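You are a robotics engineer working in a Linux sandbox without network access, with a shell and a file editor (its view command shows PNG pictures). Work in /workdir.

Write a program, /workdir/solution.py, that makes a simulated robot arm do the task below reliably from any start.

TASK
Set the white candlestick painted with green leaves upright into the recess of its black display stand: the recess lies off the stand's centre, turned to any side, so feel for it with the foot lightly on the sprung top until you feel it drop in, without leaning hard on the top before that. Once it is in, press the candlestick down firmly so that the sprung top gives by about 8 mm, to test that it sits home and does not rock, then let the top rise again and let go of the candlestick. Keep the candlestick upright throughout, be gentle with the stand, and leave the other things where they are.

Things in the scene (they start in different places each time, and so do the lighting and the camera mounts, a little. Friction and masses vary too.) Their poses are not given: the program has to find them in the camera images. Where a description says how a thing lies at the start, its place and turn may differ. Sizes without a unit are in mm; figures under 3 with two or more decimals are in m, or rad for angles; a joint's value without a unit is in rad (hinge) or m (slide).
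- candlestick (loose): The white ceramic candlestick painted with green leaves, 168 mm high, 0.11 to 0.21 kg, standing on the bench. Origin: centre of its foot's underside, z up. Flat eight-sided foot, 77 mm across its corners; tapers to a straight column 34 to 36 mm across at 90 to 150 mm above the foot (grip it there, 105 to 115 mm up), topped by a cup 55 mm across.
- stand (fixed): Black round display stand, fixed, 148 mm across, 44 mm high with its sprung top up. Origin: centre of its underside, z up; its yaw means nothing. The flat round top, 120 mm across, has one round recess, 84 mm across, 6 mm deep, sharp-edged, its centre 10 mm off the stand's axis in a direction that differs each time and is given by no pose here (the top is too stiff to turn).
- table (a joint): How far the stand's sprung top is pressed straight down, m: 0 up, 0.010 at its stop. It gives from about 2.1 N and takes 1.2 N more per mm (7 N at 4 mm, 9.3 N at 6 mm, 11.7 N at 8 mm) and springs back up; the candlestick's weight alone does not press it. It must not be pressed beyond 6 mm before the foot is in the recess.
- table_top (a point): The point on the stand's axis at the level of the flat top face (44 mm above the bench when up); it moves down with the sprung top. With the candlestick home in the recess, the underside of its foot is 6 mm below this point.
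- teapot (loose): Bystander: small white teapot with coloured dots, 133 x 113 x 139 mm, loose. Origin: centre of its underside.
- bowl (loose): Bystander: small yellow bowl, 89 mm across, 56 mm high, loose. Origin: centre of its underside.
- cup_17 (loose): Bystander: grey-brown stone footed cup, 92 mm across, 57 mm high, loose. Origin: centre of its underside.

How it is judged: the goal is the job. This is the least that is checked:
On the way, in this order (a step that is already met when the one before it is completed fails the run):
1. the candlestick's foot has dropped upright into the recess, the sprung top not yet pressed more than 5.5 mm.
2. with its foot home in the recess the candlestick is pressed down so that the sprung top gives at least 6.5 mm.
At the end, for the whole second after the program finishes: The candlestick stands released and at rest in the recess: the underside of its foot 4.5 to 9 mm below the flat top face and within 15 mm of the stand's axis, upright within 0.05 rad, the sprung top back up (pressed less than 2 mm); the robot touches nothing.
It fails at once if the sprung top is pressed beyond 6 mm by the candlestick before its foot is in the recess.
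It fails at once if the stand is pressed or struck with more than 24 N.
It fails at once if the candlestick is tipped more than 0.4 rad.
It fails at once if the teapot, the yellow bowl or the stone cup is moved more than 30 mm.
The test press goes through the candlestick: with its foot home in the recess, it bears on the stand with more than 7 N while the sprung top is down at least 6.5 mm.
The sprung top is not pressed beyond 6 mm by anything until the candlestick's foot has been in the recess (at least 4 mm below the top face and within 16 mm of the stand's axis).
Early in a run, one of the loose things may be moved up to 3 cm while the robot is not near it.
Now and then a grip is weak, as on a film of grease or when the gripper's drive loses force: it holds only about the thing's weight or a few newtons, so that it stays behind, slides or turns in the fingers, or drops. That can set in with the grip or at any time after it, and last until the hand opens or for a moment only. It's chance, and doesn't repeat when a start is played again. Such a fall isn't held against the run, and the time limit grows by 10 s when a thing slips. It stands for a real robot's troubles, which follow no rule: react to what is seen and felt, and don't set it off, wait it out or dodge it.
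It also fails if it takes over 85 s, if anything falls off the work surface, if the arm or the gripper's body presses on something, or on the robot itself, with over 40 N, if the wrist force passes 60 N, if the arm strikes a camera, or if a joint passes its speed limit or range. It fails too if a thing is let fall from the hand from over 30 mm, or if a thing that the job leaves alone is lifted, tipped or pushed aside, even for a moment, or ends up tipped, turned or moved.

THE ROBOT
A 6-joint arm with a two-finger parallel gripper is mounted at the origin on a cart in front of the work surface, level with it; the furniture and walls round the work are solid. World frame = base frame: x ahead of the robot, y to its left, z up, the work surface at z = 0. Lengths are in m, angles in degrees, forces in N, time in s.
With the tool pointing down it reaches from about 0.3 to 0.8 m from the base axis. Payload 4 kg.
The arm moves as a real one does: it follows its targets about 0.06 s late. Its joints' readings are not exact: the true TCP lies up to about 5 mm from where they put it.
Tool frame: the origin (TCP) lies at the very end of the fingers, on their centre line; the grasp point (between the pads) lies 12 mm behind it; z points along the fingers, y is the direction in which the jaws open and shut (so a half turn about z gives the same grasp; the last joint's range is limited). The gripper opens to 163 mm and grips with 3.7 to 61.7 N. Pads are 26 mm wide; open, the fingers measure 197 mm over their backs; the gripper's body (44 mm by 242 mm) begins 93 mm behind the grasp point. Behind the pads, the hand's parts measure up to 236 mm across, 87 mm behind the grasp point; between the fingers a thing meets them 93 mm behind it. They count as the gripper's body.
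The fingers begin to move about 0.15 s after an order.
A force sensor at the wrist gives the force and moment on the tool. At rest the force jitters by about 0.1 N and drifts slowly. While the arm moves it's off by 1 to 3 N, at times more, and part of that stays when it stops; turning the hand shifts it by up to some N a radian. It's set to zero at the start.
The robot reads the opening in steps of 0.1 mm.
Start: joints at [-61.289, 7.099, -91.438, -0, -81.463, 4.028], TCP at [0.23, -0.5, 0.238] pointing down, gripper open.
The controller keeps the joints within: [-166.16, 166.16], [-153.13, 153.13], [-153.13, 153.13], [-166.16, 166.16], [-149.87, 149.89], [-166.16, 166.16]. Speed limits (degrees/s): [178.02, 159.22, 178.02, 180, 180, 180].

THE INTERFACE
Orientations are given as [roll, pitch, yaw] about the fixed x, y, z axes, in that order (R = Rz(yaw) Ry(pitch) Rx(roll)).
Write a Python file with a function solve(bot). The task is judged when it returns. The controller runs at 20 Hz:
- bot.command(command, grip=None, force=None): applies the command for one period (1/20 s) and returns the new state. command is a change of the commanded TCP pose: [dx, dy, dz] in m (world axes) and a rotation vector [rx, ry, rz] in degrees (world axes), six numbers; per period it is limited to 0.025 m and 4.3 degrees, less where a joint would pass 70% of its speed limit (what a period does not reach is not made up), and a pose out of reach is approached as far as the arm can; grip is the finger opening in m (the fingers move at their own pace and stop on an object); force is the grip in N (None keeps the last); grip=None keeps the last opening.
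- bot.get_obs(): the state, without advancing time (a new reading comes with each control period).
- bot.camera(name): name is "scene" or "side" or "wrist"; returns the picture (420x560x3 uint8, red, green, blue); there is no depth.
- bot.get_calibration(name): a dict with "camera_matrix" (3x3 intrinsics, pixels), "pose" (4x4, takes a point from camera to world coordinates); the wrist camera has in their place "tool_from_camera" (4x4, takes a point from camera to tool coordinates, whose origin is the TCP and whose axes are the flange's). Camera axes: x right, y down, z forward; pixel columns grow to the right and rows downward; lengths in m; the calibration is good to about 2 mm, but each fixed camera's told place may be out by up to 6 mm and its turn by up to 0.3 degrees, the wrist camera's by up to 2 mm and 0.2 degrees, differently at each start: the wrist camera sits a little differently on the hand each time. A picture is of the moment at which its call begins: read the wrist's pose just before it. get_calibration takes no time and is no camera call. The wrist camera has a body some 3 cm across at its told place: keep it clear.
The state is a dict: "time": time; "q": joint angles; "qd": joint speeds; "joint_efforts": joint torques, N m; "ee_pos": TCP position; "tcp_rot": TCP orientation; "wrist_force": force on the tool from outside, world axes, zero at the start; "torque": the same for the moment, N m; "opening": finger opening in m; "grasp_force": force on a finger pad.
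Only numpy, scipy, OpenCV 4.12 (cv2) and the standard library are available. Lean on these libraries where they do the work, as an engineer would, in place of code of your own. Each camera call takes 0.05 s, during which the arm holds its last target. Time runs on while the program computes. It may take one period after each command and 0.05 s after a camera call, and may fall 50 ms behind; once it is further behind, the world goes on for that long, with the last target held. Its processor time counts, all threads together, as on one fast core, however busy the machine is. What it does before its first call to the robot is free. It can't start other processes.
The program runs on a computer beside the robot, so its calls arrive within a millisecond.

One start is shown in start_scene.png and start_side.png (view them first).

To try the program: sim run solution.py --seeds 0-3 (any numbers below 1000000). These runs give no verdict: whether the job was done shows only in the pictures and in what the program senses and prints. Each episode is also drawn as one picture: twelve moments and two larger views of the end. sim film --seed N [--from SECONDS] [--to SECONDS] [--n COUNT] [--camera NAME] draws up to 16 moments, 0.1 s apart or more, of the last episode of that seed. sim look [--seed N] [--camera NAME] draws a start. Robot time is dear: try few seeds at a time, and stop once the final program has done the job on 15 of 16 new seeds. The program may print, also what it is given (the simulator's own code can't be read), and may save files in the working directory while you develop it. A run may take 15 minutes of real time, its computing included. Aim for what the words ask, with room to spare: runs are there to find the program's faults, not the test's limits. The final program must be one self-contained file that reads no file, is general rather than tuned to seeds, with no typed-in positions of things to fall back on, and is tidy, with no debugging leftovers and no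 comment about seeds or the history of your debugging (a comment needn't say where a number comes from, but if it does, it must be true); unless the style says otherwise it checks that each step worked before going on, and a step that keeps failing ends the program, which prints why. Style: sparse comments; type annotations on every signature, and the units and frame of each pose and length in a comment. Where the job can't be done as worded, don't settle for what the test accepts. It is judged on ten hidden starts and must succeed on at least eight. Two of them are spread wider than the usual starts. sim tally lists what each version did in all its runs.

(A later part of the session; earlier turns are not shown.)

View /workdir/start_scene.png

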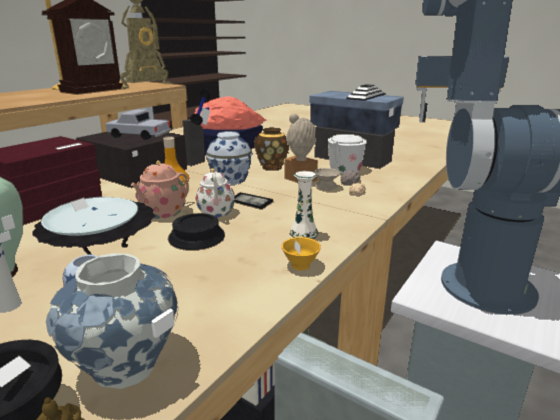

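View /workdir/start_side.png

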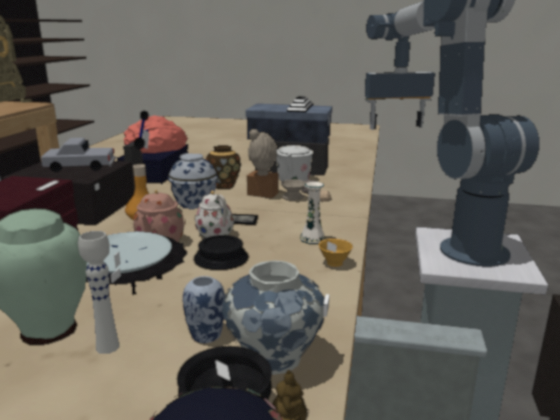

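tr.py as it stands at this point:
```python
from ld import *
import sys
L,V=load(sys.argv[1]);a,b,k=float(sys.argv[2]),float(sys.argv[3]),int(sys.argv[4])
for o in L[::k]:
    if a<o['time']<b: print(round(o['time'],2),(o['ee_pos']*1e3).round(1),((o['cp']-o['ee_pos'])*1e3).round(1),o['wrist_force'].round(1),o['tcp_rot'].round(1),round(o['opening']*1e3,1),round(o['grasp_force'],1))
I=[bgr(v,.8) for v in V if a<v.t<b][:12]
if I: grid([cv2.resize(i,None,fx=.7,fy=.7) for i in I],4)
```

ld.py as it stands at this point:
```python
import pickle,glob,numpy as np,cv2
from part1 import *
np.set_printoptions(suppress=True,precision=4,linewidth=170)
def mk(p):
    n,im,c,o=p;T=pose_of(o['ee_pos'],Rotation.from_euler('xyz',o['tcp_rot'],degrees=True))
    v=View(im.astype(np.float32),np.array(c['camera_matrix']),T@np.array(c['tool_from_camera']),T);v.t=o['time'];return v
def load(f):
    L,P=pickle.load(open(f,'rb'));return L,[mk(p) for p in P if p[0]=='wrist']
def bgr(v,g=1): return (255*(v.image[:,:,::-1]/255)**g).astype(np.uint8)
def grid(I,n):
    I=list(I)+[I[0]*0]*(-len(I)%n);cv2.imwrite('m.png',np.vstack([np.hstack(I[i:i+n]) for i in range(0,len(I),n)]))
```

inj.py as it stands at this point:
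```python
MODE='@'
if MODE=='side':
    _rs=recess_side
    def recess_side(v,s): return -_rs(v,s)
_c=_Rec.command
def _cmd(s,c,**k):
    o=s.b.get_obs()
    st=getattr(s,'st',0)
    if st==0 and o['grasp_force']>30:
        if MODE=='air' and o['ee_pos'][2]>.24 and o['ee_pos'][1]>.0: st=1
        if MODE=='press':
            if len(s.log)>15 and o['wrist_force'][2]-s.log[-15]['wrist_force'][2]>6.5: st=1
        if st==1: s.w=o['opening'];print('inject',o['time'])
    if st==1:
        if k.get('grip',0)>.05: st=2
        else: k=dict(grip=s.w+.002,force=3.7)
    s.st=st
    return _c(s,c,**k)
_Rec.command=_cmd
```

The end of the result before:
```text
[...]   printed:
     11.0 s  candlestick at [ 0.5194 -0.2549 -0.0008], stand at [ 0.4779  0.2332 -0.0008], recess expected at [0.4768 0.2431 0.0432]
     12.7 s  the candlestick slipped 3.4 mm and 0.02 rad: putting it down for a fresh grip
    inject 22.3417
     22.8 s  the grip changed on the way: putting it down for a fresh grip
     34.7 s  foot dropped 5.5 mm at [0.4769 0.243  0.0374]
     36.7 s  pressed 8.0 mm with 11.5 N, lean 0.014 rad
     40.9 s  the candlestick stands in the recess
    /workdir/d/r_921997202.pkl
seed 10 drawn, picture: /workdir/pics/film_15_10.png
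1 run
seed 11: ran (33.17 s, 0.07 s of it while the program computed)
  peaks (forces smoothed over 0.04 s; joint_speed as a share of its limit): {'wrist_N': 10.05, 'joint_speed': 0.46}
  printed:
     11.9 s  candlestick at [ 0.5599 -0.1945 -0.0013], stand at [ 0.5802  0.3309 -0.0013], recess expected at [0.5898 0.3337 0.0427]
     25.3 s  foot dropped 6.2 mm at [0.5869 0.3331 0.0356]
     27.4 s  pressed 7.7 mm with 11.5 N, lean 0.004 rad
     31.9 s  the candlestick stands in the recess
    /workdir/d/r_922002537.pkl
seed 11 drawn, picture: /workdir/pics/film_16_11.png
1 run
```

```bash
cd /workdir; python3 tr.py d/r_921997202.pkl 11.7 14.5 2; python3 tr.py d/r_921997202.pkl 22 30 4; sed -i 's/s.log\[-15\]/s.log[-20]/; s/len(s.log)>15/len(s.log)>20/; s/>6.5: st=1/>5.5: st=1/' inj.py;  (cat solution.py rec.py; sed "s/@/press/" inj.py) > dev_press.py; sim run dev_press.py --seeds 12
```

View /workdir/m.png

```text
11.79 [ 536.4 -248.5   92.5] [-0.5 -0.3 -0.5] [ 0.8 -0.4 -0.2] [180.  -45.   19.7] 32.9 47.8
11.89 [ 536.6 -248.5   92.9] [-0.7 -0.3 -0.8] [ 1.4 -0.3  1.3] [180.  -45.1  19.6] 31.9 43.7
11.99 [ 536.5 -248.7   92.9] [-0.6 -0.  -0.8] [ 1.4 -0.7  0.3] [180.  -45.1  19.6] 31.9 43.6
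12.14 [ 536.4 -249.    92.9] [-0.5  0.2 -0.2] [ 1.4 -0.5 -0.3] [180.  -45.1  19.6] 31.9 43.5
12.24 [ 536.4 -249.4   94. ] [-0.3  0.6  2.9] [ 1.3 -1.5 -2.2] [-180.   -45.1   19.4] 31.6 43.5
12.34 [ 535.4 -249.3   98.2] [1.  0.5 4.8] [ 2.  -0.8 -2.6] [-179.8  -45.    19.3] 31.4 43.5
12.44 [ 535.4 -249.9  105. ] [1.1 1.1 2.3] [ 0.5 -1.2 -1.6] [-180.   -45.    19.4] 31.4 43.5
12.54 [ 536.3 -251.   109.8] [ 0.3  2.2 -2. ] [ 0.5 -1.4 -1.7] [179.7 -45.1  19.6] 31.4 43.5
12.64 [ 536.6 -250.9  110.2] [ 0.   2.1 -2.3] [ 1.3 -0.9 -2.4] [179.7 -45.1  19.6] 31.4 43.5
12.84 [ 536.7 -249.5  109. ] [ 0.4  0.7 -1.4] [ 1.3 -1.3 -2.1] [179.9 -45.1  19.6] 31.4 43.5
12.94 [ 537.2 -247.9  107.4] [ 2.8 -0.6 -1.6] [ 1.2 -0.7 -2.1] [-179.8  -44.8   19.5] 31.4 43.5
13.04 [ 541.  -248.   105.5] [ 2.  -0.3 -1.4] [ 0.4 -1.  -2.9] [180.  -44.2  19.6] 31.4 43.5
13.14 [ 544.1 -247.5  104.3] [-0.6 -0.7 -0.4] [ 1.5 -0.4 -2.5] [179.9 -43.9  19.8] 31.4 43.5
13.24 [ 544.3 -247.4  104. ] [-0.8 -0.8 -0.1] [ 1.2 -1.  -1.7] [179.9 -43.9  19.8] 31.4 43.5
13.39 [ 544.3 -247.6  103.9] [-0.8 -0.6 -0.1] [ 1.  -1.  -1.9] [179.9 -43.9  19.8] 31.4 43.5
13.49 [ 544.3 -247.6  103.9] [-0.9 -0.6 -0.1] [ 1.1 -0.8 -2.1] [179.9 -43.9  19.8] 31.4 43.5
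13.59 [ 544.4 -247.7  104.2] [-0.9 -0.5 -0.3] [ 1.1 -1.1 -2. ] [179.9 -43.9  19.8] 31.4 43.5
13.69 [ 544.5 -247.9  104.7] [-1.  -0.3 -0.8] [ 0.8 -0.7 -1.9] [179.8 -43.9  19.8] 31.4 43.5
13.79 [ 544.5 -247.9  104.8] [-1.  -0.3 -1.4] [ 0.9 -0.9 -2.1] [179.8 -43.9  19.8] 31.4 43.5
13.89 [ 544.1 -248.2  104.3] [-0.6  0.  -1.7] [ 1.3 -0.5 -2.3] [179.7 -43.9  19.8] 31.4 43.5
13.99 [ 543.7 -248.6  103.9] [-0.2  0.4 -2. ] [ 0.8 -0.7 -1.8] [179.6 -43.9  19.9] 31.4 43.5
14.09 [ 543.4 -248.9  103.1] [ 0.1  0.7 -2. ] [ 0.9 -1.  -1.8] [179.6 -43.8  20. ] 31.4 43.5
14.19 [ 543.4 -248.7  101.8] [ 0.1  0.5 -1.5] [ 0.9 -1.2 -2.1] [179.7 -43.8  19.9] 31.4 43.5
14.29 [ 543.3 -248.5  100.4] [ 0.1  0.3 -0.9] [ 0.6 -0.5 -2. ] [179.8 -43.9  19.8] 31.4 43.5
14.39 [ 543.3 -248.4   99.4] [ 0.1  0.2 -0.7] [ 0.5 -0.6 -2. ] [179.8 -43.9  19.7] 31.4 43.5
14.49 [ 543.4 -248.4   98.6] [ 0.1  0.1 -0.7] [ 0.9 -0.9 -2.2] [179.8 -43.9  19.7] 31.4 43.5
22.09 [517.8 -67.3 251.7] [-1.4 15.6 -0.5] [ 0.2 -1.  -2. ] [-179.9  -44.3   38.9] 33.1 47.8
22.29 [511.6  -9.  252. ] [-1.4 15.9 -0.8] [ 3.8 -1.8 -0.8] [-179.9  -44.4   45.3] 33.1 47.8
22.49 [505.8  48.3 252. ] [-0.9  8.4 -0.9] [ 2.4  0.1 -1.9] [-179.4  -44.5   50.1] 34.3 3.4
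22.69 [501.8  69.9 252.9] [ 2.1 -4.4 -1.7] [ 1.5 -1.5 -1.8] [-179.9  -44.5   50.8] 35.1 2.0
23.07 [503.6  65.7 251.2] [0.5 0.2 2.1] [ 1.5 -0.4 -1.9] [-179.7  -44.3   50.1] 35.1 1.3
23.27 [505.3  64.9 261.7] [-0.3  2.8  3. ] [ 2.  -0.8 -1.6] [-178.8  -43.9   49.3] 35.1 1.9
23.48 [506.7  67.3 271.1] [-1.4  1.1 -1.9] [ 1.1 -0.9 -1.3] [-178.3  -43.6   49.1] 35.1 1.7
23.73 [506.4  67.9 271. ] [-1.1  1.1 -1.8] [ 1.4 -0.8 -2.5] [-178.2  -43.5   49.1] 35.1 1.8
23.93 [504.9  77.2 270.4] [-1.2  6.7 -1.2] [ 1.6 -0.2 -2.2] [-178.1  -43.5   50.1] 35.1 1.8
24.12 [499.7 105.7 267. ] [0.7 9.9 2.2] [ 1.2 -0.1 -1.7] [-177.7  -43.3   53.2] 35.1 1.8
24.32 [494.6 146.3 266.9] [ 1.4 11.7  2.3] [ 2.5 -2.9 -0.9] [-177.6  -43.2   58.1] 35.1 1.8
24.52 [489.2 191.3 266.8] [ 2.2 11.3  2.4] [ 1.6 -1.9 -1. ] [-177.6  -43.1   63.5] 35.1 1.8
24.73 [484.9 232.  266.5] [2.6 8.6 2.7] [ 2.6 -1.  -1.7] [-177.6  -42.9   68.4] 35.1 1.8
24.93 [482.8 260.2 266.7] [2.2 4.3 2.5] [ 2.1  0.4 -1.9] [-177.8  -42.9   71.9] 35.1 1.8
25.12 [483.6 270.2 268.4] [0.8 0.  0.8] [ 1.7  0.3 -2.7] [-178.1  -42.9   73.3] 35.1 1.8
25.38 [483.9 270.1 268.5] [0.5 0.  0. ] [ 1.4 -0.3 -2.5] [-178.2  -42.9   73.3] 35.1 1.7
25.57 [486.5 271.1 264.7] [ -2.1  -0.8 -11.3] [ 2.1 -0.4 -1.1] [-178.9  -43.3   73.8] 35.1 1.8
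25.77 [483.9 271.  234.9] [ 0.3 -0.5 -8.2] [ 0.9 -1.  -1.5] [-178.3  -43.1   73.4] 35.1 1.7
25.98 [483.5 270.6 207.9] [ 0.6  0.1 -3.7] [ 1.7 -1.  -3. ] [-178.   -43.    73.1] 35.1 1.8
26.18 [483.7 270.5 197.1] [0.5 0.2 1. ] [ 1.4 -0.8 -2.6] [-178.   -43.    73.1] 35.1 1.8
26.43 [483.8 270.6 197.3] [0.3 0.1 0.7] [ 1.6 -0.5 -2. ] [-178.1  -43.    73.1] 35.1 1.7
26.62 [485.  270.8 197.7] [-0.9 -0.2 -3.8] [ 1.7 -0.3 -2.1] [-178.5  -43.1   73.4] 35.1 1.8
26.82 [484.8 270.5 190.1] [-0.6 -0.1 -4.5] [ 1.5 -0.8 -1.8] [-178.4  -43.1   73.4] 35.1 1.7
27.02 [484.1 270.2 178.6] [ 0.1  0.1 -2.8] [ 1.  -0.7 -2. ] [-178.2  -43.    73.2] 35.1 1.8
27.23 [484.1 270.  169.5] [ 0.1  0.1 -2. ] [ 1.8  0.3 -1.8] [-178.2  -43.    73.2] 35.1 1.8
27.43 [484.1 269.9 164.1] [ 0.1  0.1 -0.6] [ 1.4 -0.2 -2.5] [-178.2  -43.    73.2] 35.1 1.8
27.62 [484.2 269.9 163.4] [ 0.   0.1 -0.1] [ 1.6 -0.4 -2.1] [-178.2  -43.    73.2] 35.1 1.8
27.88 [484.2 269.9 163.4] [ 0.   0.1 -0.1] [ 1.4 -0.4 -2. ] [-178.2  -43.    73.2] 35.1 1.8
28.07 [484.2 269.9 163.4] [ 0.   0.1 -0.1] [ 1.4 -0.5 -2.2] [-178.2  -43.    73.2] 35.1 1.8
28.27 [484.5 270.  163.5] [-0.3 -0.  -1.4] [ 1.5 -0.3 -1.9] [-178.3  -43.1   73.3] 35.1 1.8
28.48 [484.3 270.1 161.7] [-0.1 -0.1 -1.3] [ 1.7 -0.3 -2.1] [-178.3  -43.1   73.3] 35.1 1.7
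28.68 [484.2 269.9 159.6] [-0.   0.1 -0.8] [ 1.4 -0.2 -2.4] [-178.2  -43.1   73.2] 35.1 1.8
28.88 [484.3 269.9 158. ] [-0.1  0.1 -0.8] [ 1.7 -0.2 -2.2] [-178.2  -43.1   73.2] 35.1 1.8
29.07 [484.2 269.9 156.4] [-0.   0.1 -0.7] [ 1.4 -0.5 -2.6] [-178.2  -43.1   73.2] 35.1 1.8
29.27 [484.2 269.9 154.8] [-0.   0.1 -0.7] [ 0.7 -0.4 -2.2] [-178.2  -43.1   73.2] 35.1 1.8
29.48 [484.2 269.9 153.2] [-0.   0.1 -0.7] [ 1.7 -0.4 -1.8] [-178.2  -43.1   73.2] 35.1 1.8
29.68 [484.2 269.9 151.6] [-0.   0.1 -0.7] [ 1.3 -0.4 -2.3] [-178.2  -43.1   73.2] 35.1 1.8
29.88 [484.2 269.9 150. ] [-0.   0.1 -0.7] [ 1.3 -0.4 -2.1] [-178.2  -43.1   73.2] 35.1 1.8
seed 12: ran (41.38 s, 0.18 s of it while the program computed)
  peaks (forces smoothed over 0.04 s; joint_speed as a share of its limit): {'wrist_N': 10.04, 'joint_speed': 0.46}
  printed:
     11.4 s  candlestick at [ 0.5064 -0.0055  0.0027], stand at [0.4347 0.2706 0.0027], recess expected at [0.4447 0.2706 0.0467]
     18.8 s  the candlestick slipped 5.1 mm and 0.02 rad: putting it down for a fresh grip
     26.6 s  foot dropped 5.9 mm at [0.444  0.2721 0.0392]
    inject 26.9833
     28.2 s  the candlestick slipped 3.5 mm and 0.01 rad: putting it down for a fresh grip
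     33.8 s  foot dropped 6.3 mm at [0.4447 0.2708 0.0398]
     35.9 s  pressed 7.8 mm with 11.6 N, lean 0.009 rad
     40.1 s  the candlestick stands in the recess
    /workdir/d/r_922009982.pkl
seed 12 drawn, picture: /workdir/pics/film_17_12.png
1 run
```

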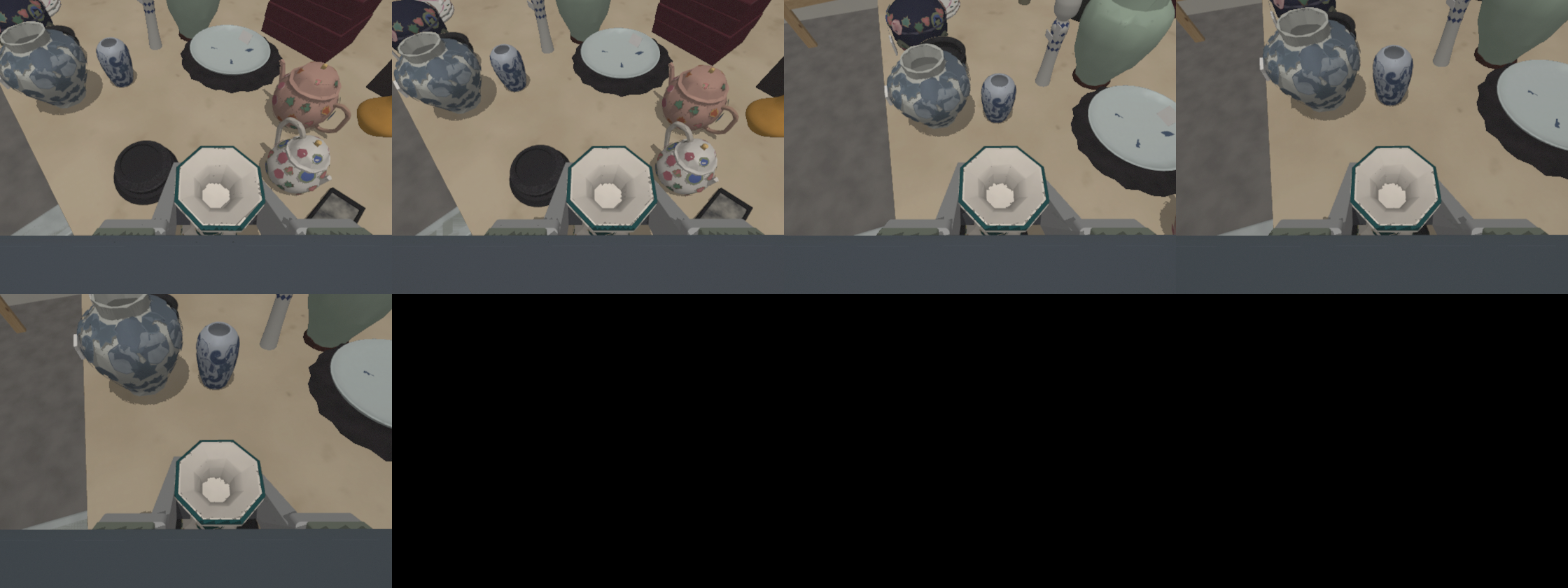

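```bash
cd /workdir; cat > ih.py <<'E'
from ld import *
import sys
L,V=load(sys.argv[1]);a,b=float(sys.argv[2]),float(sys.argv[3])
for v in V:
  if a<v.t<b:
    c=(v.tool@[.041,0,-.067,1])[:3]
    r,q=find_rim(v,c[:2]+[[-.075],[.075]],c[2]+np.arange(-.06,.025,.012),FREE);r,q=fit_rim(v,r,FREE)
    o=min(L,key=lambda o:abs(o['time']-v.t))
    print(round(v.t,1),(r@[0,0,-.168,1])[:3],round(lean(r),3),(np.linalg.inv(v.tool)@r)[:3,3],round(q,2),round(o['opening'],4),round(o['grasp_force'],1))
E
python3 ih.py d/r_922009982.pkl 11 37; echo; python3 ih.py d/r_921997202.pkl 11 33
cat > pk.py <<'E'
from ld import *
for f in sorted(glob.glob('d/r_*'))[1:]:
    L,V=load(f);g=[o for o in L if o['grasp_force']>20 and o['ee_pos'][1]>.08 and o['ee_pos'][2]<.15]
    if not g: continue
    F=np.array([o['wrist_force'] for o in g]);z=np.array([o['ee_pos'][2] for o in g]);F=F-np.median(F[5:14],0)
    i=np.argmax(F[:,2]>1.5);top=z[i];j=np.argmax(z<top-.0055)
    print(f[-9:-4],'peak before drop',F[i:j,2].max().round(1),'lateral',np.hypot(*F[i:,:2].T).max().round(1),'max',F[:,2].max().round(1))
E
python3 pk.py
```

```text
11.4 [ 0.506  -0.0055  0.0027] 0.002 [ 0.0408  0.0006 -0.0666] 1.0 0.11 0.0
12.5 [ 0.5059 -0.0049  0.0027] 0.005 [ 0.0402 -0.0008 -0.066 ] 1.0 0.0321 50.0
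13.1 [ 0.5061 -0.0057  0.0191] 0.004 [ 0.0403 -0.0008 -0.066 ] 1.0 0.0321 50.0
14.5 [ 0.5065 -0.0061  0.1634] 0.003 [ 0.0403 -0.0008 -0.066 ] 1.0 0.0321 50.0
16.4 [0.4309 0.271  0.162 ] 0.002 [ 0.0403 -0.0008 -0.066 ] 1.0 0.0321 50.0
17.5 [0.4317 0.2702 0.0907] 0.002 [ 0.0403 -0.0008 -0.066 ] 1.0 0.0321 50.0
18.8 [0.4315 0.2704 0.0528] 0.022 [ 0.0352 -0.0005 -0.0656] 1.0 0.0319 50.0
18.9 [0.432  0.2703 0.0527] 0.023 [ 0.0349 -0.0005 -0.0657] 1.0 0.0319 50.0
19.6 [0.445  0.2705 0.0569] 0.003 [ 0.0349 -0.0005 -0.0657] 1.0 0.0319 50.0
23.1 [0.4442 0.2719 0.0404] 0.008 [ 0.0355 -0.0004 -0.066 ] 1.0 0.1096 0.0
23.6 [0.4444 0.27   0.0404] 0.005 [ 0.043  -0.0001 -0.0674] 1.0 0.11 0.0
24.7 [0.444  0.2711 0.041 ] 0.001 [ 0.0417 -0.0008 -0.067 ] 1.0 0.0321 49.8
25.1 [0.4449 0.272  0.0454] 0.003 [ 0.0417 -0.0008 -0.067 ] 1.0 0.0321 49.8
26.6 [0.4435 0.2714 0.0392] 0.006 [ 0.0417 -0.0004 -0.067 ] 1.0 0.0321 50.1
28.2 [0.444  0.2704 0.0345] 0.006 [ 0.044  -0.0003 -0.0697] 1.0 0.0341 2.6
28.3 [0.444  0.2704 0.0345] 0.006 [ 0.044  -0.0003 -0.0697] 1.0 0.0341 2.6
30.4 [0.4433 0.271  0.0403] 0.005 [ 0.0433 -0.0008 -0.0692] 1.0 0.1097 0.0
30.9 [0.4434 0.2709 0.0404] 0.004 [ 0.0402 -0.0005 -0.0663] 1.0 0.11 0.0
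31.9 [0.4432 0.271  0.0401] 0.006 [ 0.0402 -0.0004 -0.0663] 1.0 0.0321 50.0
32.4 [0.4412 0.2705 0.0414] 0.011 [ 0.0402 -0.0003 -0.0663] 1.0 0.0321 50.0
33.8 [0.4441 0.2711 0.0398] 0.006 [ 0.0402 -0.0003 -0.0662] 1.0 0.0321 50.0
35.9 [0.4439 0.2704 0.0326] 0.009 [ 0.0405 -0.0004 -0.0661] 1.0 0.0321 50.0

12.0 [ 0.5148 -0.2554 -0.0005] 0.008 [ 0.0361 -0.002  -0.0694] 1.0 0.0319 43.6
12.7 [ 0.5151 -0.257   0.0149] 0.025 [ 0.0328 -0.0016 -0.0702] 1.0 0.0314 43.5
12.7 [ 0.5151 -0.2564  0.0146] 0.025 [ 0.0328 -0.0016 -0.0702] 1.0 0.0314 43.5
13.3 [ 0.523  -0.2542  0.0089] 0.029 [ 0.031  -0.0017 -0.0712] 1.0 0.0314 43.5
16.6 [ 0.5197 -0.2551 -0.0006] 0.003 [ 0.0307 -0.0012 -0.0678] 1.0 0.1096 0.0
17.2 [ 0.5193 -0.2555 -0.0007] 0.0 [ 0.0414  0.0007 -0.0668] 0.96 0.11 0.0
17.8 [ 0.5193 -0.2556 -0.0006] 0.001 [ 0.0391 -0.0016 -0.0662] 1.0 0.11 0.0
18.8 [ 0.519  -0.2543 -0.0006] 0.001 [ 0.0408 -0.0014 -0.0667] 1.0 0.0331 47.3
19.5 [ 0.5199 -0.2539  0.015 ] 0.013 [ 0.0402 -0.0015 -0.067 ] 1.0 0.0331 47.8
20.9 [ 0.5202 -0.254   0.1601] 0.002 [ 0.0402 -0.0015 -0.067 ] 1.0 0.0331 47.8
22.8 [0.4872 0.0461 0.1411] 0.028 [ 0.0192 -0.0013 -0.0617] 1.0 0.0351 1.4
23.6 [0.4891 0.0467 0.1608] 0.008 [ 0.0191 -0.0014 -0.0616] 1.0 0.0351 1.8
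25.3 [0.4765 0.2422 0.1586] 0.006 [ 0.0191 -0.0014 -0.0616] 1.0 0.0351 1.7
26.3 [0.4763 0.2435 0.0872] 0.001 [ 0.019  -0.0014 -0.0615] 1.0 0.0351 1.7
27.7 [0.477  0.2425 0.0534] 0.004 [ 0.0191 -0.0014 -0.0615] 1.0 0.0351 1.7
31.1 [0.477  0.2435 0.0375] 0.006 [ 0.0194 -0.0009 -0.0624] 1.0 0.1097 0.0
31.8 [0.4767 0.243  0.0375] 0.005 [ 0.0423  0.0006 -0.0672] 1.0 0.11 0.0
32.9 [0.4762 0.2428 0.0376] 0.007 [ 0.0415 -0.002  -0.0665] 1.0 0.0334 47.8
39163 peak before drop 4.2 lateral 2.1 max 11.7
39517 peak before drop 5.0 lateral 2.0 max 11.7
54687 peak before drop 4.8 lateral 2.1 max 11.6
55134 peak before drop 4.2 lateral 3.1 max 11.8
55502 peak before drop 4.8 lateral 2.2 max 11.7
56502 peak before drop 4.8 lateral 2.7 max 11.6
58837 peak before drop 4.5 lateral 2.0 max 11.8
59169 peak before drop 4.6 lateral 3.4 max 11.6
80514 peak before drop 4.0 lateral 2.4 max 11.8
97202 peak before drop 8.3 lateral 2.8 max 11.6
02537 peak before drop 5.0 lateral 2.0 max 11.6
09982 peak before drop 3.2 lateral 3.8 max 11.7
```

```bash
cd /workdir; awk 'length>100{print FILENAME": "FNR}' part1.py part2.py; cat solution.py
```

```text
part1.py: 288
part2.py: 54
part2.py: 160
part2.py: 284
part2.py: 313
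"""Set the candlestick into the recess of its sprung stand, test-press it and let go.

Lengths are in m, forces in N, angles in rad. Points and poses are in the world (robot base)
frame unless a comment says otherwise; poses are 4x4 matrices.
"""
from dataclasses import dataclass
from functools import cached_property
from typing import Any, Iterator, Optional, Sequence

import cv2
import numpy as np
from scipy.ndimage import gaussian_filter1d, map_coordinates
from scipy.optimize import least_squares
from scipy.spatial.transform import Rotation

Array = np.ndarray

PERIOD = 0.05  # s
UP = np.array([0.0, 0.0, 1.0])  # world

# Which of the rim's (x, y, z, turn about x, y, z), in the world frame, a fit may change.
UPRIGHT, LEVEL, FREE = (0, 1, 5), (0, 1, 2, 5), (0, 1, 2, 3, 4, 5)

# Candlestick, m, from the centre of its foot's underside.
RIM_HEIGHT = 0.168
RIM_RADIUS = 0.026  # to the inner corners of the teal line round the cup
GRIP_HEIGHT = 0.110

# Stand, m, from the centre of its underside.
TOP_HEIGHT = 0.044
TOP_RADIUS = 0.060
BASE_RADIUS = 0.074
BASE_HEIGHT = 0.003  # of its widest part
RECESS_RADIUS = 0.042
RECESS_OFFSET = 0.010
RECESS_DEPTH = 0.006
PRELOAD = 2.1  # N at which the top begins to give
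STIFFNESS = 1200.0  # N/m

# The hand comes in at a slant: from straight above, the fingers would meet the cup first.
TILT = np.radians(45)  # tool z from straight down
PAD_DEPTH = 0.026  # m, tool frame: the column crosses the pads this far behind the TCP
BENCH = np.array([[0.28, -0.50], [0.80, 0.52]])  # m, world: low and high x, y within reach
OPENING = 0.110  # m between the pads
GRIP_FORCE = 50.0  # N
FEEL_FORCE = 3.2  # N on the top while feeling for the recess
PRESS_DEPTH = 0.008  # m
CARRY_HEIGHT = 0.160  # m, foot above the bench: clears the teapot
HOVER = 0.010  # m, foot above a surface where the slow approach begins
ATTEMPTS = 5
LAST_START = 68.0  # s: no new attempt after this


class Failure(Exception):
    """A step failed for good."""


class Lost(Failure):
    """The candlestick has left the hand or the wrist camera's view."""


class Setback(Exception):
    """A step failed in a way that a fresh grip may mend."""


def pose_of(position: Array, rotation: Rotation) -> Array:
    pose = np.eye(4)
    pose[:3, :3], pose[:3, 3] = rotation.as_matrix(), position
    return pose


def ring(radius: float, angles: Array, z: float = 0.0) -> Array:
    """Points (m) on a level circle round the z axis."""
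    return np.stack([radius * np.cos(angles), radius * np.sin(angles), np.full_like(angles, z)], -1)


def bearing_of(vector: Array) -> float:
    """Direction of a world vector about the vertical."""
    return float(np.arctan2(vector[1], vector[0]))


def hand_rotation(heading: float, tilt: float = TILT) -> Rotation:
    """World rotation of a tool that leans towards `heading`, jaws level, camera on top."""
    return Rotation.from_euler("xyz", [np.pi, -tilt, heading])


def easy_heading(point: Array) -> float:
    """World heading that keeps the wrist off the base and its singularity at `point` (m)."""
    turn = np.interp(np.hypot(point[0], point[1]), [0.36, 0.45, 0.62], [70, 57, 38])
    return bearing_of(point) + np.radians(turn)


def lean(pose: Array) -> float:
    """Angle between the z axis of a world pose and the vertical."""
    return float(np.arccos(np.clip(pose[2, 2], -1, 1)))


def turn_onto(source: Array, target: Array) -> Rotation:
    return Rotation.align_vectors([target], [source])[0]


def give(load: float) -> float:
    """How far (m) the sprung top is down under `load` (N)."""
    return max(load - PRELOAD, 0.0) / STIFFNESS


@dataclass
class View:
    image: Array  # RGB, float32
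    matrix: Array  # intrinsics, pixels
    camera: Array  # world from camera
    tool: Array  # world from tool

    def project(self, points: Array) -> Array:
        """Pixels (column, row) of world points (m)."""
        rays = (points - self.camera[:3, 3]) @ self.camera[:3, :3] @ self.matrix.T
        return rays[..., :2] / rays[..., 2:]

    def rectify(self, channel: Array, corner: Array, size: tuple, step: float) -> Array:
        """`channel` on the level grid of pitch `step` from `corner` (m, world); rows go along y."""
        to_pixels = self.matrix @ np.linalg.inv(self.camera)[:3]
        grid = np.array([[step, 0, corner[0]], [0, step, corner[1]], [0, 0, corner[2]], [0, 0, 1]])
        return cv2.warpPerspective(channel, to_pixels @ grid, size,
                                   flags=cv2.INTER_LINEAR | cv2.WARP_INVERSE_MAP,
                                   borderMode=cv2.BORDER_REPLICATE)

    @cached_property
    def teal(self) -> Array:
        red, green, blue = cv2.split(self.image)
        return np.log((np.minimum(green, blue) + 12) / (red + 12))


def sample(channel: Array, pixels: Array) -> Array:
    return map_coordinates(channel, [pixels[..., 1], pixels[..., 0]], order=1, mode="nearest")


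def peaks(profiles: Array, offsets: Array) -> tuple[Array, Array]:
    """Place and height of the maximum of each row, the place refined by its neighbours."""
    rows = np.arange(len(profiles))
    best = profiles.argmax(1).clip(1, len(offsets) - 2)
    left, mid, right = (profiles[rows, best + k] for k in (-1, 0, 1))
    shift = (0.5 * (right - left) / np.maximum(2 * mid - left - right, 1e-6)).clip(-1, 1)
    return offsets[best] + shift * (offsets[1] - offsets[0]), mid


def ring_samples(plan: Array, radius: float, step: float, count: int = 16) -> Array:
    """For every cell of a rectified picture, its values on a circle of `radius` (m) round it."""
    size = plan.shape[::-1]
    return np.array([cv2.warpAffine(plan, np.array([[1, 0, -x], [0, 1, -y]]), size,
                                    borderMode=cv2.BORDER_REPLICATE)
                     for x, y, _ in ring(radius / step, np.arange(count) * 2 * np.pi / count)])


def best_cells(score: Array, corner: Array, step: float) -> Iterator[tuple[float, Array]]:
    """Height and world point (m) of the two best separate peaks of a rectified score map."""
    for _ in range(2):
        _, height, _, cell = cv2.minMaxLoc(score)
        cv2.circle(score, cell, int(0.025 / step), -1e3, -1)
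        yield height, corner + step * np.array([*cell, 0])


def level_grid(area: Array, z: float, step: float) -> tuple[Array, tuple]:
    """Corner (m, world) and cell counts of a grid over `area`: low x, y and high x, y."""
    return np.array([*area[0], z]), tuple(int(n) for n in (area[1] - area[0]) / step)


def fit_stand(view: View, guess: Array) -> tuple[Array, float]:
    """Stand's origin (m, world) from its outline, and the share of the outline that fits."""
    angles = np.linspace(0, 2 * np.pi, 120, endpoint=False)
    shape = np.vstack([ring(BASE_RADIUS, angles), ring(BASE_RADIUS, angles, BASE_HEIGHT),
                       ring(TOP_RADIUS, angles, TOP_HEIGHT)])
    normals = ring(1.0, angles[::2])[:, :2]
    light = cv2.GaussianBlur(view.image[..., 0], (0, 0), 0.7)
    centre = guess.copy()
    for reach in (8, 4, 3):  # pixels
        outline = shape[(view.project(shape + centre) @ normals.T).argmax(0)]
        start = view.project(outline + centre)
        offsets = np.arange(-reach, reach + 0.1, 0.5)
        line = start[:, None] + offsets[:, None] * normals[:, None]
        outer, inner = (sample(light, line + side * normals[:, None]) for side in (0.7, -0.7))
        dark = sample(light, line - 2.5 * normals[:, None])
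        found, strength = peaks((outer - inner) / (dark + 20), offsets)

        def misfit(values: Array) -> Array:
            x, y, margin = values  # m, m, pixels by which blur shrinks the dark outline
            error = ((view.project(outline + [x, y, centre[2]]) - start) * normals).sum(1)
            return error - margin - found

        fit = least_squares(misfit, [*centre[:2], 0.5], loss="cauchy", f_scale=0.7,
                            x_scale=[1e-3, 1e-3, 1], bounds=([-2, -2, -1], [2, 2, 2]))
        centre[:2] = fit.x[:2]
    return centre, float(np.mean((np.abs(fit.fun) < 1.0) & (strength > 0.1)))


def find_stand(view: View) -> tuple[Array, float]:
    step = 0.004
    corner, size = level_grid(BENCH, BASE_HEIGHT, step)
    light = cv2.GaussianBlur(np.log(view.image[..., 0] + 12), (0, 0), 1.0)
    plan = view.rectify(light, corner, size, step)
    inside = np.maximum(ring_samples(plan, 0.064, step), ring_samples(plan, 0.035, step))
    score = (ring_samples(plan, 0.086, step) - inside).clip(-0.7, 0.7).mean(0)
    return max((fit_stand(view, cell * [1, 1, 0]) for _, cell in best_cells(score, corner, step)),
               key=lambda fit: fit[1])


def recess_side(view: View, stand: Array) -> Array:
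    """Likeliest world direction of the recess from `stand` (m, world): its far wall is a line."""
    arc = bearing_of(stand - view.camera[:3, 3]) + np.linspace(-1.15, 1.15, 40)
    sides = ring(1.0, np.radians(np.arange(0, 360, 4.0)))
    centres = (stand + TOP_HEIGHT * UP + RECESS_OFFSET * sides)[:, None]
    grey = cv2.GaussianBlur(view.image.mean(2), (0, 0), 0.6)
    floor, wall, top = (
        sample(grey, view.project(centres + ring(RECESS_RADIUS + out, arc, -down * RECESS_DEPTH)))
        for out, down in ((-0.002, 1.0), (0.0, 0.5), (0.002, 0.0)))
    line = np.maximum(np.minimum(floor, top) - wall, wall - np.maximum(floor, top))
    return sides[line.clip(0, 8).mean(1).argmax()]


def rim_outline(pose: Array) -> tuple[Array, Array]:
    """World points (m) along the eight sides of the cup's rim, and the sides' outward normals."""
    angles = np.arange(9) * np.pi / 4 + np.pi / 8
    corners = ring(RIM_RADIUS, angles)
    share = np.linspace(0.15, 0.85, 6)[:, None, None]
    points = (corners[:-1] * (1 - share) + corners[1:] * share).reshape(-1, 3)
    normals = np.tile(ring(1.0, angles[:-1] + np.pi / 8), (6, 1))
    return points @ pose[:3, :3].T + pose[:3, 3], normals @ pose[:3, :3].T


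def fit_rim(view: View, guess: Array, free: tuple, reaches: tuple = (0.005, 0.0025, 0.0015)
            ) -> tuple[Array, float]:
    """World pose of the cup's rim, and the share of the rim that fits.

    `free` lists which of (x, y, z, turn about x, y, z) may change; `reaches` are the
    distances (m) searched to either side of the rim in each pass.
    """
    teal = cv2.GaussianBlur(view.teal, (0, 0), 0.6)
    pose = guess

    def moved(values: Array) -> Array:
        change = np.zeros(6)
        change[list(free)] = values
        turn = Rotation.from_rotvec(change[3:] / RIM_RADIUS).as_matrix()
        result = pose.copy()
        result[:3, :3], result[:3, 3] = turn @ pose[:3, :3], pose[:3, 3] + change[:3]
        return result

    for reach in reaches:
        points, normals = rim_outline(pose)
        offsets = np.linspace(-reach, reach, 25)
        white = sample(teal, view.project(points - 0.006 * normals))
        lines = sample(teal, view.project(points[:, None] + offsets[:, None] * normals[:, None]))
        lines -= np.median(white)
        strength = lines.max(1)
        edge = lines.clip(0, max(np.median(strength), 0.05))
        found, _ = peaks(np.gradient(gaussian_filter1d(edge, 1.0), axis=1), offsets)
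        seen = view.project(points + found[:, None] * normals)
        along = view.project(points + 1e-3 * np.cross(pose[:3, 2], normals)) - view.project(points)
        across = along[:, ::-1] * [1, -1] / np.linalg.norm(along, axis=1, keepdims=True)
        noise = np.median(np.abs(white - np.median(white)))
        valid = (strength > 0.025 + 4 * noise) & (white > -0.5)  # the cup is plain white inside

        def misfit(values: Array) -> Array:
            error = ((view.project(rim_outline(moved(values))[0]) - seen) * across).sum(1)
            return np.r_[error * valid, 30 * values]

        fit = least_squares(misfit, np.zeros(len(free)), loss="soft_l1", f_scale=0.7,
                            x_scale=1e-3, max_nfev=8)
        pose = moved(fit.x)
    return pose, float(np.mean(valid & (np.abs(fit.fun[:len(valid)]) < 1.0)))


def rim_guess(view: View, centre: Array) -> Array:
    """World pose of a level rim at `centre` (m), turned so that its sides lie on the teal line."""
    teal = cv2.dilate(view.teal, np.ones((2, 2)))
    poses = [pose_of(centre, Rotation.from_euler("z", yaw)) for yaw in np.arange(8) * np.pi / 32]
    return max(poses, key=lambda pose: sample(teal, view.project(rim_outline(pose)[0])).mean())


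def find_rim(view: View, area: Array, heights: Sequence[float], free: tuple) -> tuple[Array, float]:
    """Best rim (world pose, share that fits) over `area` at one of `heights` (m, world)."""
    step = 0.002
    cells = []
    for z in heights:
        corner, size = level_grid(area, z, step)
        plan = view.rectify(view.teal, corner, size, step)
        line = ring_samples(cv2.dilate(plan, np.ones((3, 3))), RIM_RADIUS, step)
        inside = ring_samples(cv2.blur(plan, (2, 2)), 0.65 * RIM_RADIUS, step)
        cells += best_cells((line - inside).clip(-0.3, 0.15).mean(0) - 2 * inside.std(0), corner, step)
    cells.sort(key=lambda cell: -cell[0])
    return max((fit_rim(view, rim_guess(view, centre), free) for _, centre in cells[:3]),
               key=lambda fit: fit[1])


def search_path(start: Array, axis: Array, guess: Array) -> Array:
    """Foot positions (m, world), one a period: to `guess`, round it, then round the `axis`."""
    side = bearing_of(guess - axis)
    turns = np.linspace(0, 3.5 * np.pi, 60)
    circle = side + np.linspace(0, 2 * np.pi, 40)
    corners = np.vstack([start, guess, guess + ring(0.0007 * turns, side + turns),
                         *(axis + ring(RECESS_OFFSET + out, circle) for out in (0, 0.005, -0.005))])
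    lengths = np.r_[0, np.linalg.norm(np.diff(corners[:, :2], axis=0), axis=1).cumsum()]
    marks = np.arange(0, lengths[-1], 0.009 * PERIOD)
    return np.column_stack([np.interp(marks, lengths, column) for column in corners.T])


class Arm:
    def __init__(self, bot: Any) -> None:
        self.bot = bot
        self.state = bot.get_obs()
        self.target = self.position  # commanded TCP position, m, world
        self.hand = self.rotation  # commanded TCP rotation, world

    @property
    def position(self) -> Array:
        return np.array(self.state["ee_pos"])

    @property
    def rotation(self) -> Rotation:
        return Rotation.from_euler("xyz", self.state["tcp_rot"], degrees=True)

    @property
    def pose(self) -> Array:
        return pose_of(self.position, self.rotation)

    @property
    def force(self) -> Array:
        return np.array(self.state["wrist_force"])

    def step(self, target: Array, hand: Optional[Rotation] = None, **jaws: float) -> None:
        """Command the TCP to `target` (m, world) for one period."""
        hand = self.hand if hand is None else hand
        turn = (hand * self.hand.inv()).as_rotvec(degrees=True)
        self.state = self.bot.command(np.r_[target - self.target, turn], **jaws)
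        self.target, self.hand = np.array(target), hand
< truncated lines 340-419 >
..., 0.38), (-0.3, 0.55)):
            self.arm.move(ring(radius, np.array(bearing), 0.30),
                          hand_rotation(bearing, np.radians(15)))
            yield self.arm.look()

    def search(self, heights: Sequence[float], stand: Optional[Array] = None) -> Array:
        """Find the rim at one of `heights`, and the `stand` unless given (all m, world)."""
        seen = False
        for view in self.survey():
            if not seen:
                self.rim, share = find_rim(view, BENCH, heights, UPRIGHT)
                seen = share > 0.7
            if stand is None:
                found, share = find_stand(view)
                stand = found if share > 0.7 else None
            if seen and stand is not None:
                return stand
        raise Failure("the stand is not to be seen" if seen else "no upright candlestick is in view")

    def locate(self) -> None:
        """Find both things, and leave the open fingers round the candlestick."""
        stand = self.search([RIM_HEIGHT])
        heading = easy_heading(stand)
        self.arm.move(stand + ring(-0.10, np.array(heading), 0.21), hand_rotation(heading))
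        stand_view = self.arm.look()
        self.approach()

        # The bench as the arm's readings put it, so that their error in height drops out.
        self.home = self.seen_foot[:3, 3]
        self.stand, share = fit_stand(stand_view, np.array([*stand[:2], self.home[2]]))
        if share < 0.5:
            raise Failure("the stand's outline does not fit from close by")
        self.recess = (self.stand + TOP_HEIGHT * UP
                       + RECESS_OFFSET * recess_side(stand_view, self.stand))
        self.report(f"candlestick at {self.home.round(4)}, stand at {self.stand.round(4)}, "
                    f"recess expected at {self.recess.round(4)}")

    def grip_pose(self, heading: Optional[float] = None) -> tuple[Array, Rotation]:
        """World TCP position (m) and rotation that put the pads on two flats of the column.

        The flats are those nearest to the world `heading`, by default the hand's present one.
        """
        foot = self.seen_foot
        if heading is None:
            heading = bearing_of(self.arm.hand.apply(UP))
        heading += (bearing_of(foot[:3, 0]) - heading + np.pi / 8) % (np.pi / 4) - np.pi / 8
        hand = turn_onto(UP, foot[:3, 2]) * hand_rotation(heading)
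        return foot[:3, 3] + GRIP_HEIGHT * foot[:3, 2] + PAD_DEPTH * hand.apply(UP), hand

    def approach(self) -> None:
        """From above, bring the open fingers round the column of the standing candlestick."""
        position, hand = self.grip_pose(easy_heading(self.rim[:3, 3]))
        self.arm.hold(1, grip=OPENING)
        self.arm.move(position - 0.10 * hand.apply(UP) + 0.045 * UP, hand)
        for _ in range(2):
            area = self.rim[:2, 3] + [[-0.08], [0.08]]
            rim, share = find_rim(self.arm.look(), area, [self.rim[2, 3]], LEVEL)
            if share > 0.6:
                break
            self.arm.move(self.arm.target + 0.03 * UP)
        else:
            raise Failure("the candlestick is not to be seen from close by")
        self.rim = rim
        position, hand = self.grip_pose()
        self.arm.move(position - 0.05 * hand.apply(UP), hand)
        self.sight_standing()
        self.arm.move(*self.grip_pose())
        self.sight_standing()

    def sight(self, held: bool) -> None:
        """Measure the rim from close by, starting from where it should be."""
        view = self.arm.look()
        guess = view.tool @ self.rim_in_tool if held else self.rim
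        rim, share = fit_rim(view, guess, FREE)
        if share < 0.8:
            area = guess[:2, 3] + [[-0.075], [0.075]]
            heights = guess[2, 3] + np.arange(-0.060, 0.025, 0.012)
            rim, share = max((rim, share), find_rim(view, area, heights, FREE),
                             key=lambda fit: fit[1])
            rim, share = fit_rim(view, rim, FREE)
        if share < 0.6:
            raise Lost("the candlestick is out of sight")
        self.rim, self.rim_in_tool = rim, np.linalg.inv(view.tool) @ rim

    def sight_standing(self) -> None:
        """Measure the released candlestick; a lean too small to be real is the camera's error."""
        self.sight(held=False)
        true_up = self.rim[2, :3] if lean(self.rim) < 0.03 else UP
        fix = turn_onto(UP, true_up)
        self.rim_from_foot = pose_of(fix.apply(-RIM_HEIGHT * UP), fix)

    def check_grip(self) -> None:
        self.sight(held=True)
        shift = np.linalg.norm(self.rim_in_tool[:3, 3] - self.gripped[:3, 3])
        turn = np.linalg.norm(self.rim_in_tool[:3, 2] - self.gripped[:3, 2])
        if shift > 0.003 or turn > 0.05:
            raise Setback(f"the candlestick slipped {1000 * shift:.1f} mm and {turn:.2f} rad")
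        if self.grip_changed():
            raise Setback("the grip has gone weak")

    def grip_changed(self) -> bool:
        state = self.arm.state
        return abs(state["opening"] - self.width) > 0.001 or state["grasp_force"] < GRIP_FORCE / 2

    def grasp(self) -> None:
        arm = self.arm
        for _ in range(2):
            position, hand = self.grip_pose()
            if (np.linalg.norm(position - arm.target) < 0.0015
                    and (hand * arm.hand.inv()).magnitude() < 0.05):
                break
            arm.move(position, hand, 0.1)
            self.sight_standing()
        for _ in range(30):
            arm.hold(1, grip=0.0, force=12.0)
            if arm.state["grasp_force"] > 6 or arm.state["opening"] < 0.02:
                break
        arm.hold(2)
        arm.hold(6, force=GRIP_FORCE)
        self.width, self.tare = arm.state["opening"], arm.force
        self.sight(held=False)
        self.gripped = self.rim_in_tool
        if not 0.027 < self.width < 0.041 or self.grip_changed():
            raise Setback(f"poor grip: {1000 * self.width:.1f} mm, {arm.state['grasp_force']:.0f} N")

    def carry(self, foot: Array, speed: float = 0.3, watch: bool = True) -> None:
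        """Bring the foot, upright, to `foot` (m, world); if `watch`, stop when the grip changes."""
        arm = self.arm
        held = self.rim_in_tool @ self.rim_from_foot
        hand = arm.hand
        if np.linalg.norm((foot - self.foot)[:2]) > 0.03:
            hand = hand_rotation(easy_heading(foot))
        axis = hand.apply(held[:3, 2])
        if np.linalg.norm(axis - UP) > 0.012:
            hand = turn_onto(axis, UP) * hand
        for stride in arm.glide(foot - hand.apply(held[:3, 3]), hand, speed):
            if watch and self.grip_changed():
                for share in (0.8, 0.6, 0.4, 0.2):
                    arm.step(arm.target + share * stride)
                arm.hold(4)
                raise Setback("the grip changed on the way")
        arm.hold(4)
        if watch:
            self.check_grip()
        else:
            self.sight(held=True)

    def transfer(self, spot: Array, watch: bool = True) -> None:
        """Carry the foot over the other things to hover above `spot` (m, world)."""
        if np.linalg.norm((spot - self.foot)[:2]) > 0.035:
            height = self.home[2] + CARRY_HEIGHT
            self.carry(np.array([*self.foot[:2], height]), watch=watch)
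            self.carry(np.array([*spot[:2], height]), watch=watch)
        if self.foot[2] > spot[2] + 0.06:
            self.carry(spot + 0.045 * UP, watch=watch)
        self.carry(spot + HOVER * UP, 0.05, watch)

    def touch(self, lowest: float) -> bool:
        """Lower the free foot until it bears lightly; give up at world height `lowest` (m)."""
        arm = self.arm
        self.tare = arm.hold(8)
        for _ in range(150):
            if self.foot[2] < lowest:
                break
            arm.step(arm.target - 0.0004 * UP)
            if self.load > 1.3 and self.resting_load(4) > 1.3:
                return True
        return False

    def resting_load(self, periods: int) -> float:
        """The load (N) once the arm stands still, free of the sensor's error in motion."""
        return float(self.arm.hold(periods)[2] - self.tare[2])

    def level(self) -> float:
        """World height (m) of the surface under the foot, were the spring not pressed."""
        load = self.resting_load(4)
        self.check_grip()
        return float(self.seen_foot[2, 3] + give(load))

    def is_home(self, height: float) -> bool:
        """Whether a foot at world `height` (m), placed as last seen, stands in the recess."""
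        foot = self.seen_foot
        return bool(abs(height - (self.recess[2] - RECESS_DEPTH)) < 0.0025 and lean(foot) < 0.04
                    and np.linalg.norm((foot[:3, 3] - self.stand)[:2]) < 0.02)

    def touch_top(self) -> None:
        """Rest the foot on the flat top, beside the recess, and note the height of the top."""
        top = self.stand + TOP_HEIGHT * UP
        side = (self.recess - top) * [1, 1, 0]
        # Too low a first touch may be the recess itself; the second place cannot be.
        for reach, tolerance in ((-0.002, 0.003), (0.020, 0.006)):
            self.transfer(top + reach * side / np.linalg.norm(side))
            if not self.touch(top[2] - 0.011):
                self.check_grip()
                raise Setback("the foot does not meet the stand")
            height = self.level()
            if abs(height - top[2]) < tolerance:
                self.recess[2] = height
                return
            self.carry(self.foot + (HOVER + RECESS_DEPTH) * UP, 0.05)
        raise Setback("the top is not at the height expected")

    def feel(self) -> None:
        """Slide the foot lightly over the top until it drops into the recess."""
        arm = self.arm
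        path = search_path(self.foot, self.stand, self.recess)
        offset = (arm.position - self.foot)[:2]
        index, height = 0, arm.target[2]
        for tick in range(2 * len(path)):
            if self.foot[2] + give(self.load) < self.recess[2] - 0.0035:
                return
            drag = (arm.force - self.tare)[:2]
            if np.linalg.norm(drag) > 4.0:
                offset += 0.0004 * drag / np.linalg.norm(drag)
            elif 1.2 < self.load < 6.0:
                index += 1
            if index == len(path):
                break
            height += np.clip(0.12 * (self.load - FEEL_FORCE) / STIFFNESS, -0.0003, 0.0008)
            arm.step(np.array([*(path[index, :2] + offset), height]))
            if tick % 12 == 11 or self.grip_changed():
                self.check_grip()
        raise Setback("the recess was not felt")

    def bear(self, load: float, lowest: float) -> None:
        """Move up or down until the foot bears `load` (N), or is at world height `lowest` (m)."""
        settled = 0
        for _ in range(100):
            error = self.load - load
            settled = settled + 1 if abs(error) < 0.4 else 0
            if settled == 3 or (error < 0 and self.foot[2] < lowest):
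                return
            self.arm.step(self.arm.target + np.clip(0.15 * error / STIFFNESS, -0.0004, 0.0005) * UP)

    def seat(self) -> None:
        """Get the foot of the gripped candlestick onto the floor of the recess."""
        if self.is_home(self.seen_foot[2, 3]):
            self.carry(self.foot + 0.003 * UP)
            self.touch(self.recess[2] - RECESS_DEPTH - 0.003)
        else:
            self.carry(self.foot + 0.015 * UP)
            self.touch_top()
            self.feel()
            self.bear(FEEL_FORCE, self.recess[2] - RECESS_DEPTH - 0.003)
        height = self.level()
        if self.load < 1.0 or not self.is_home(height):
            raise Setback("the foot is not home in the recess")
        self.report(f"foot dropped {1000 * (self.recess[2] - height):.1f} mm at {self.foot.round(4)}")
        self.recess = np.array([*self.foot[:2], height + RECESS_DEPTH])

    def press(self) -> None:
        """Press the top down through the candlestick and check that it sits firm."""
        floor = self.recess[2] - RECESS_DEPTH
        self.bear(PRELOAD + STIFFNESS * PRESS_DEPTH, floor - PRESS_DEPTH - 0.001)
        load = self.resting_load(10)
        self.check_grip()
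        depth = floor - self.seen_foot[2, 3]
        self.report(f"pressed {1000 * depth:.1f} mm with {load:.1f} N, "
                    f"lean {lean(self.seen_foot):.3f} rad")
        if depth < 0.0068 or give(load) < 0.0068 or lean(self.seen_foot) > 0.05:
            raise Setback("the test press fell short, or the candlestick rocked")

    def release(self) -> None:
        """Let the top rise, then let go."""
        arm = self.arm
        for _ in range(3):
            if give(self.load) < 0.001:
                break
            arm.move(np.array([*arm.target[:2], arm.position[2] + give(self.load)]), speed=0.012)
        arm.hold(14, grip=OPENING, force=GRIP_FORCE)

    def put_down(self) -> None:
        """Stand the candlestick on the nearer of the two known free places and let go."""
        if self.arm.state["opening"] < 0.02:
            raise Lost("the hand is empty")
        self.sight(held=True)
        spot = min(self.home, self.recess, key=lambda place: np.linalg.norm((place - self.foot)[:2]))
        if self.foot[2] > spot[2] + 0.003:
            self.transfer(spot, watch=False)
            self.touch(spot[2] - RECESS_DEPTH - 0.002)
        self.release()
        self.sight_standing()

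    def withdraw(self) -> None:
        self.arm.move(self.arm.target - 0.05 * self.arm.hand.apply(UP))
        self.arm.move(self.arm.target + 0.08 * UP)

    def attempt(self) -> bool:
        """Grip, seat, test and release; unless it is lost, the candlestick ends up standing."""
        try:
            self.grasp()
            self.seat()
            self.press()
        except Setback as setback:
            self.report(f"{setback}: putting it down for a fresh grip")
            self.put_down()
            return False
        self.release()
        self.sight_standing()
        if not self.is_home(self.seen_foot[2, 3]):
            self.report("the candlestick did not stay home")
            return False
        return True

    def run(self) -> None:
        self.locate()
        for _ in range(ATTEMPTS):
            try:
                if self.attempt():
                    self.withdraw()
                    self.report("the candlestick stands in the recess")
                    return
            except Lost as lost:
                self.report(f"{lost}: looking for it again")
                self.arm.hold(14, grip=OPENING)
                self.search([RIM_HEIGHT, RIM_HEIGHT + TOP_HEIGHT - RECESS_DEPTH], self.stand)
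                self.approach()
            if self.arm.state["time"] > LAST_START:
                break
        self.withdraw()
        raise Failure("no attempt seated and tested the candlestick")


def solve(bot: Any) -> None:
    try:
        Job(bot).run()
    except Failure as failure:
        print(f"Stopped: {failure}")
```

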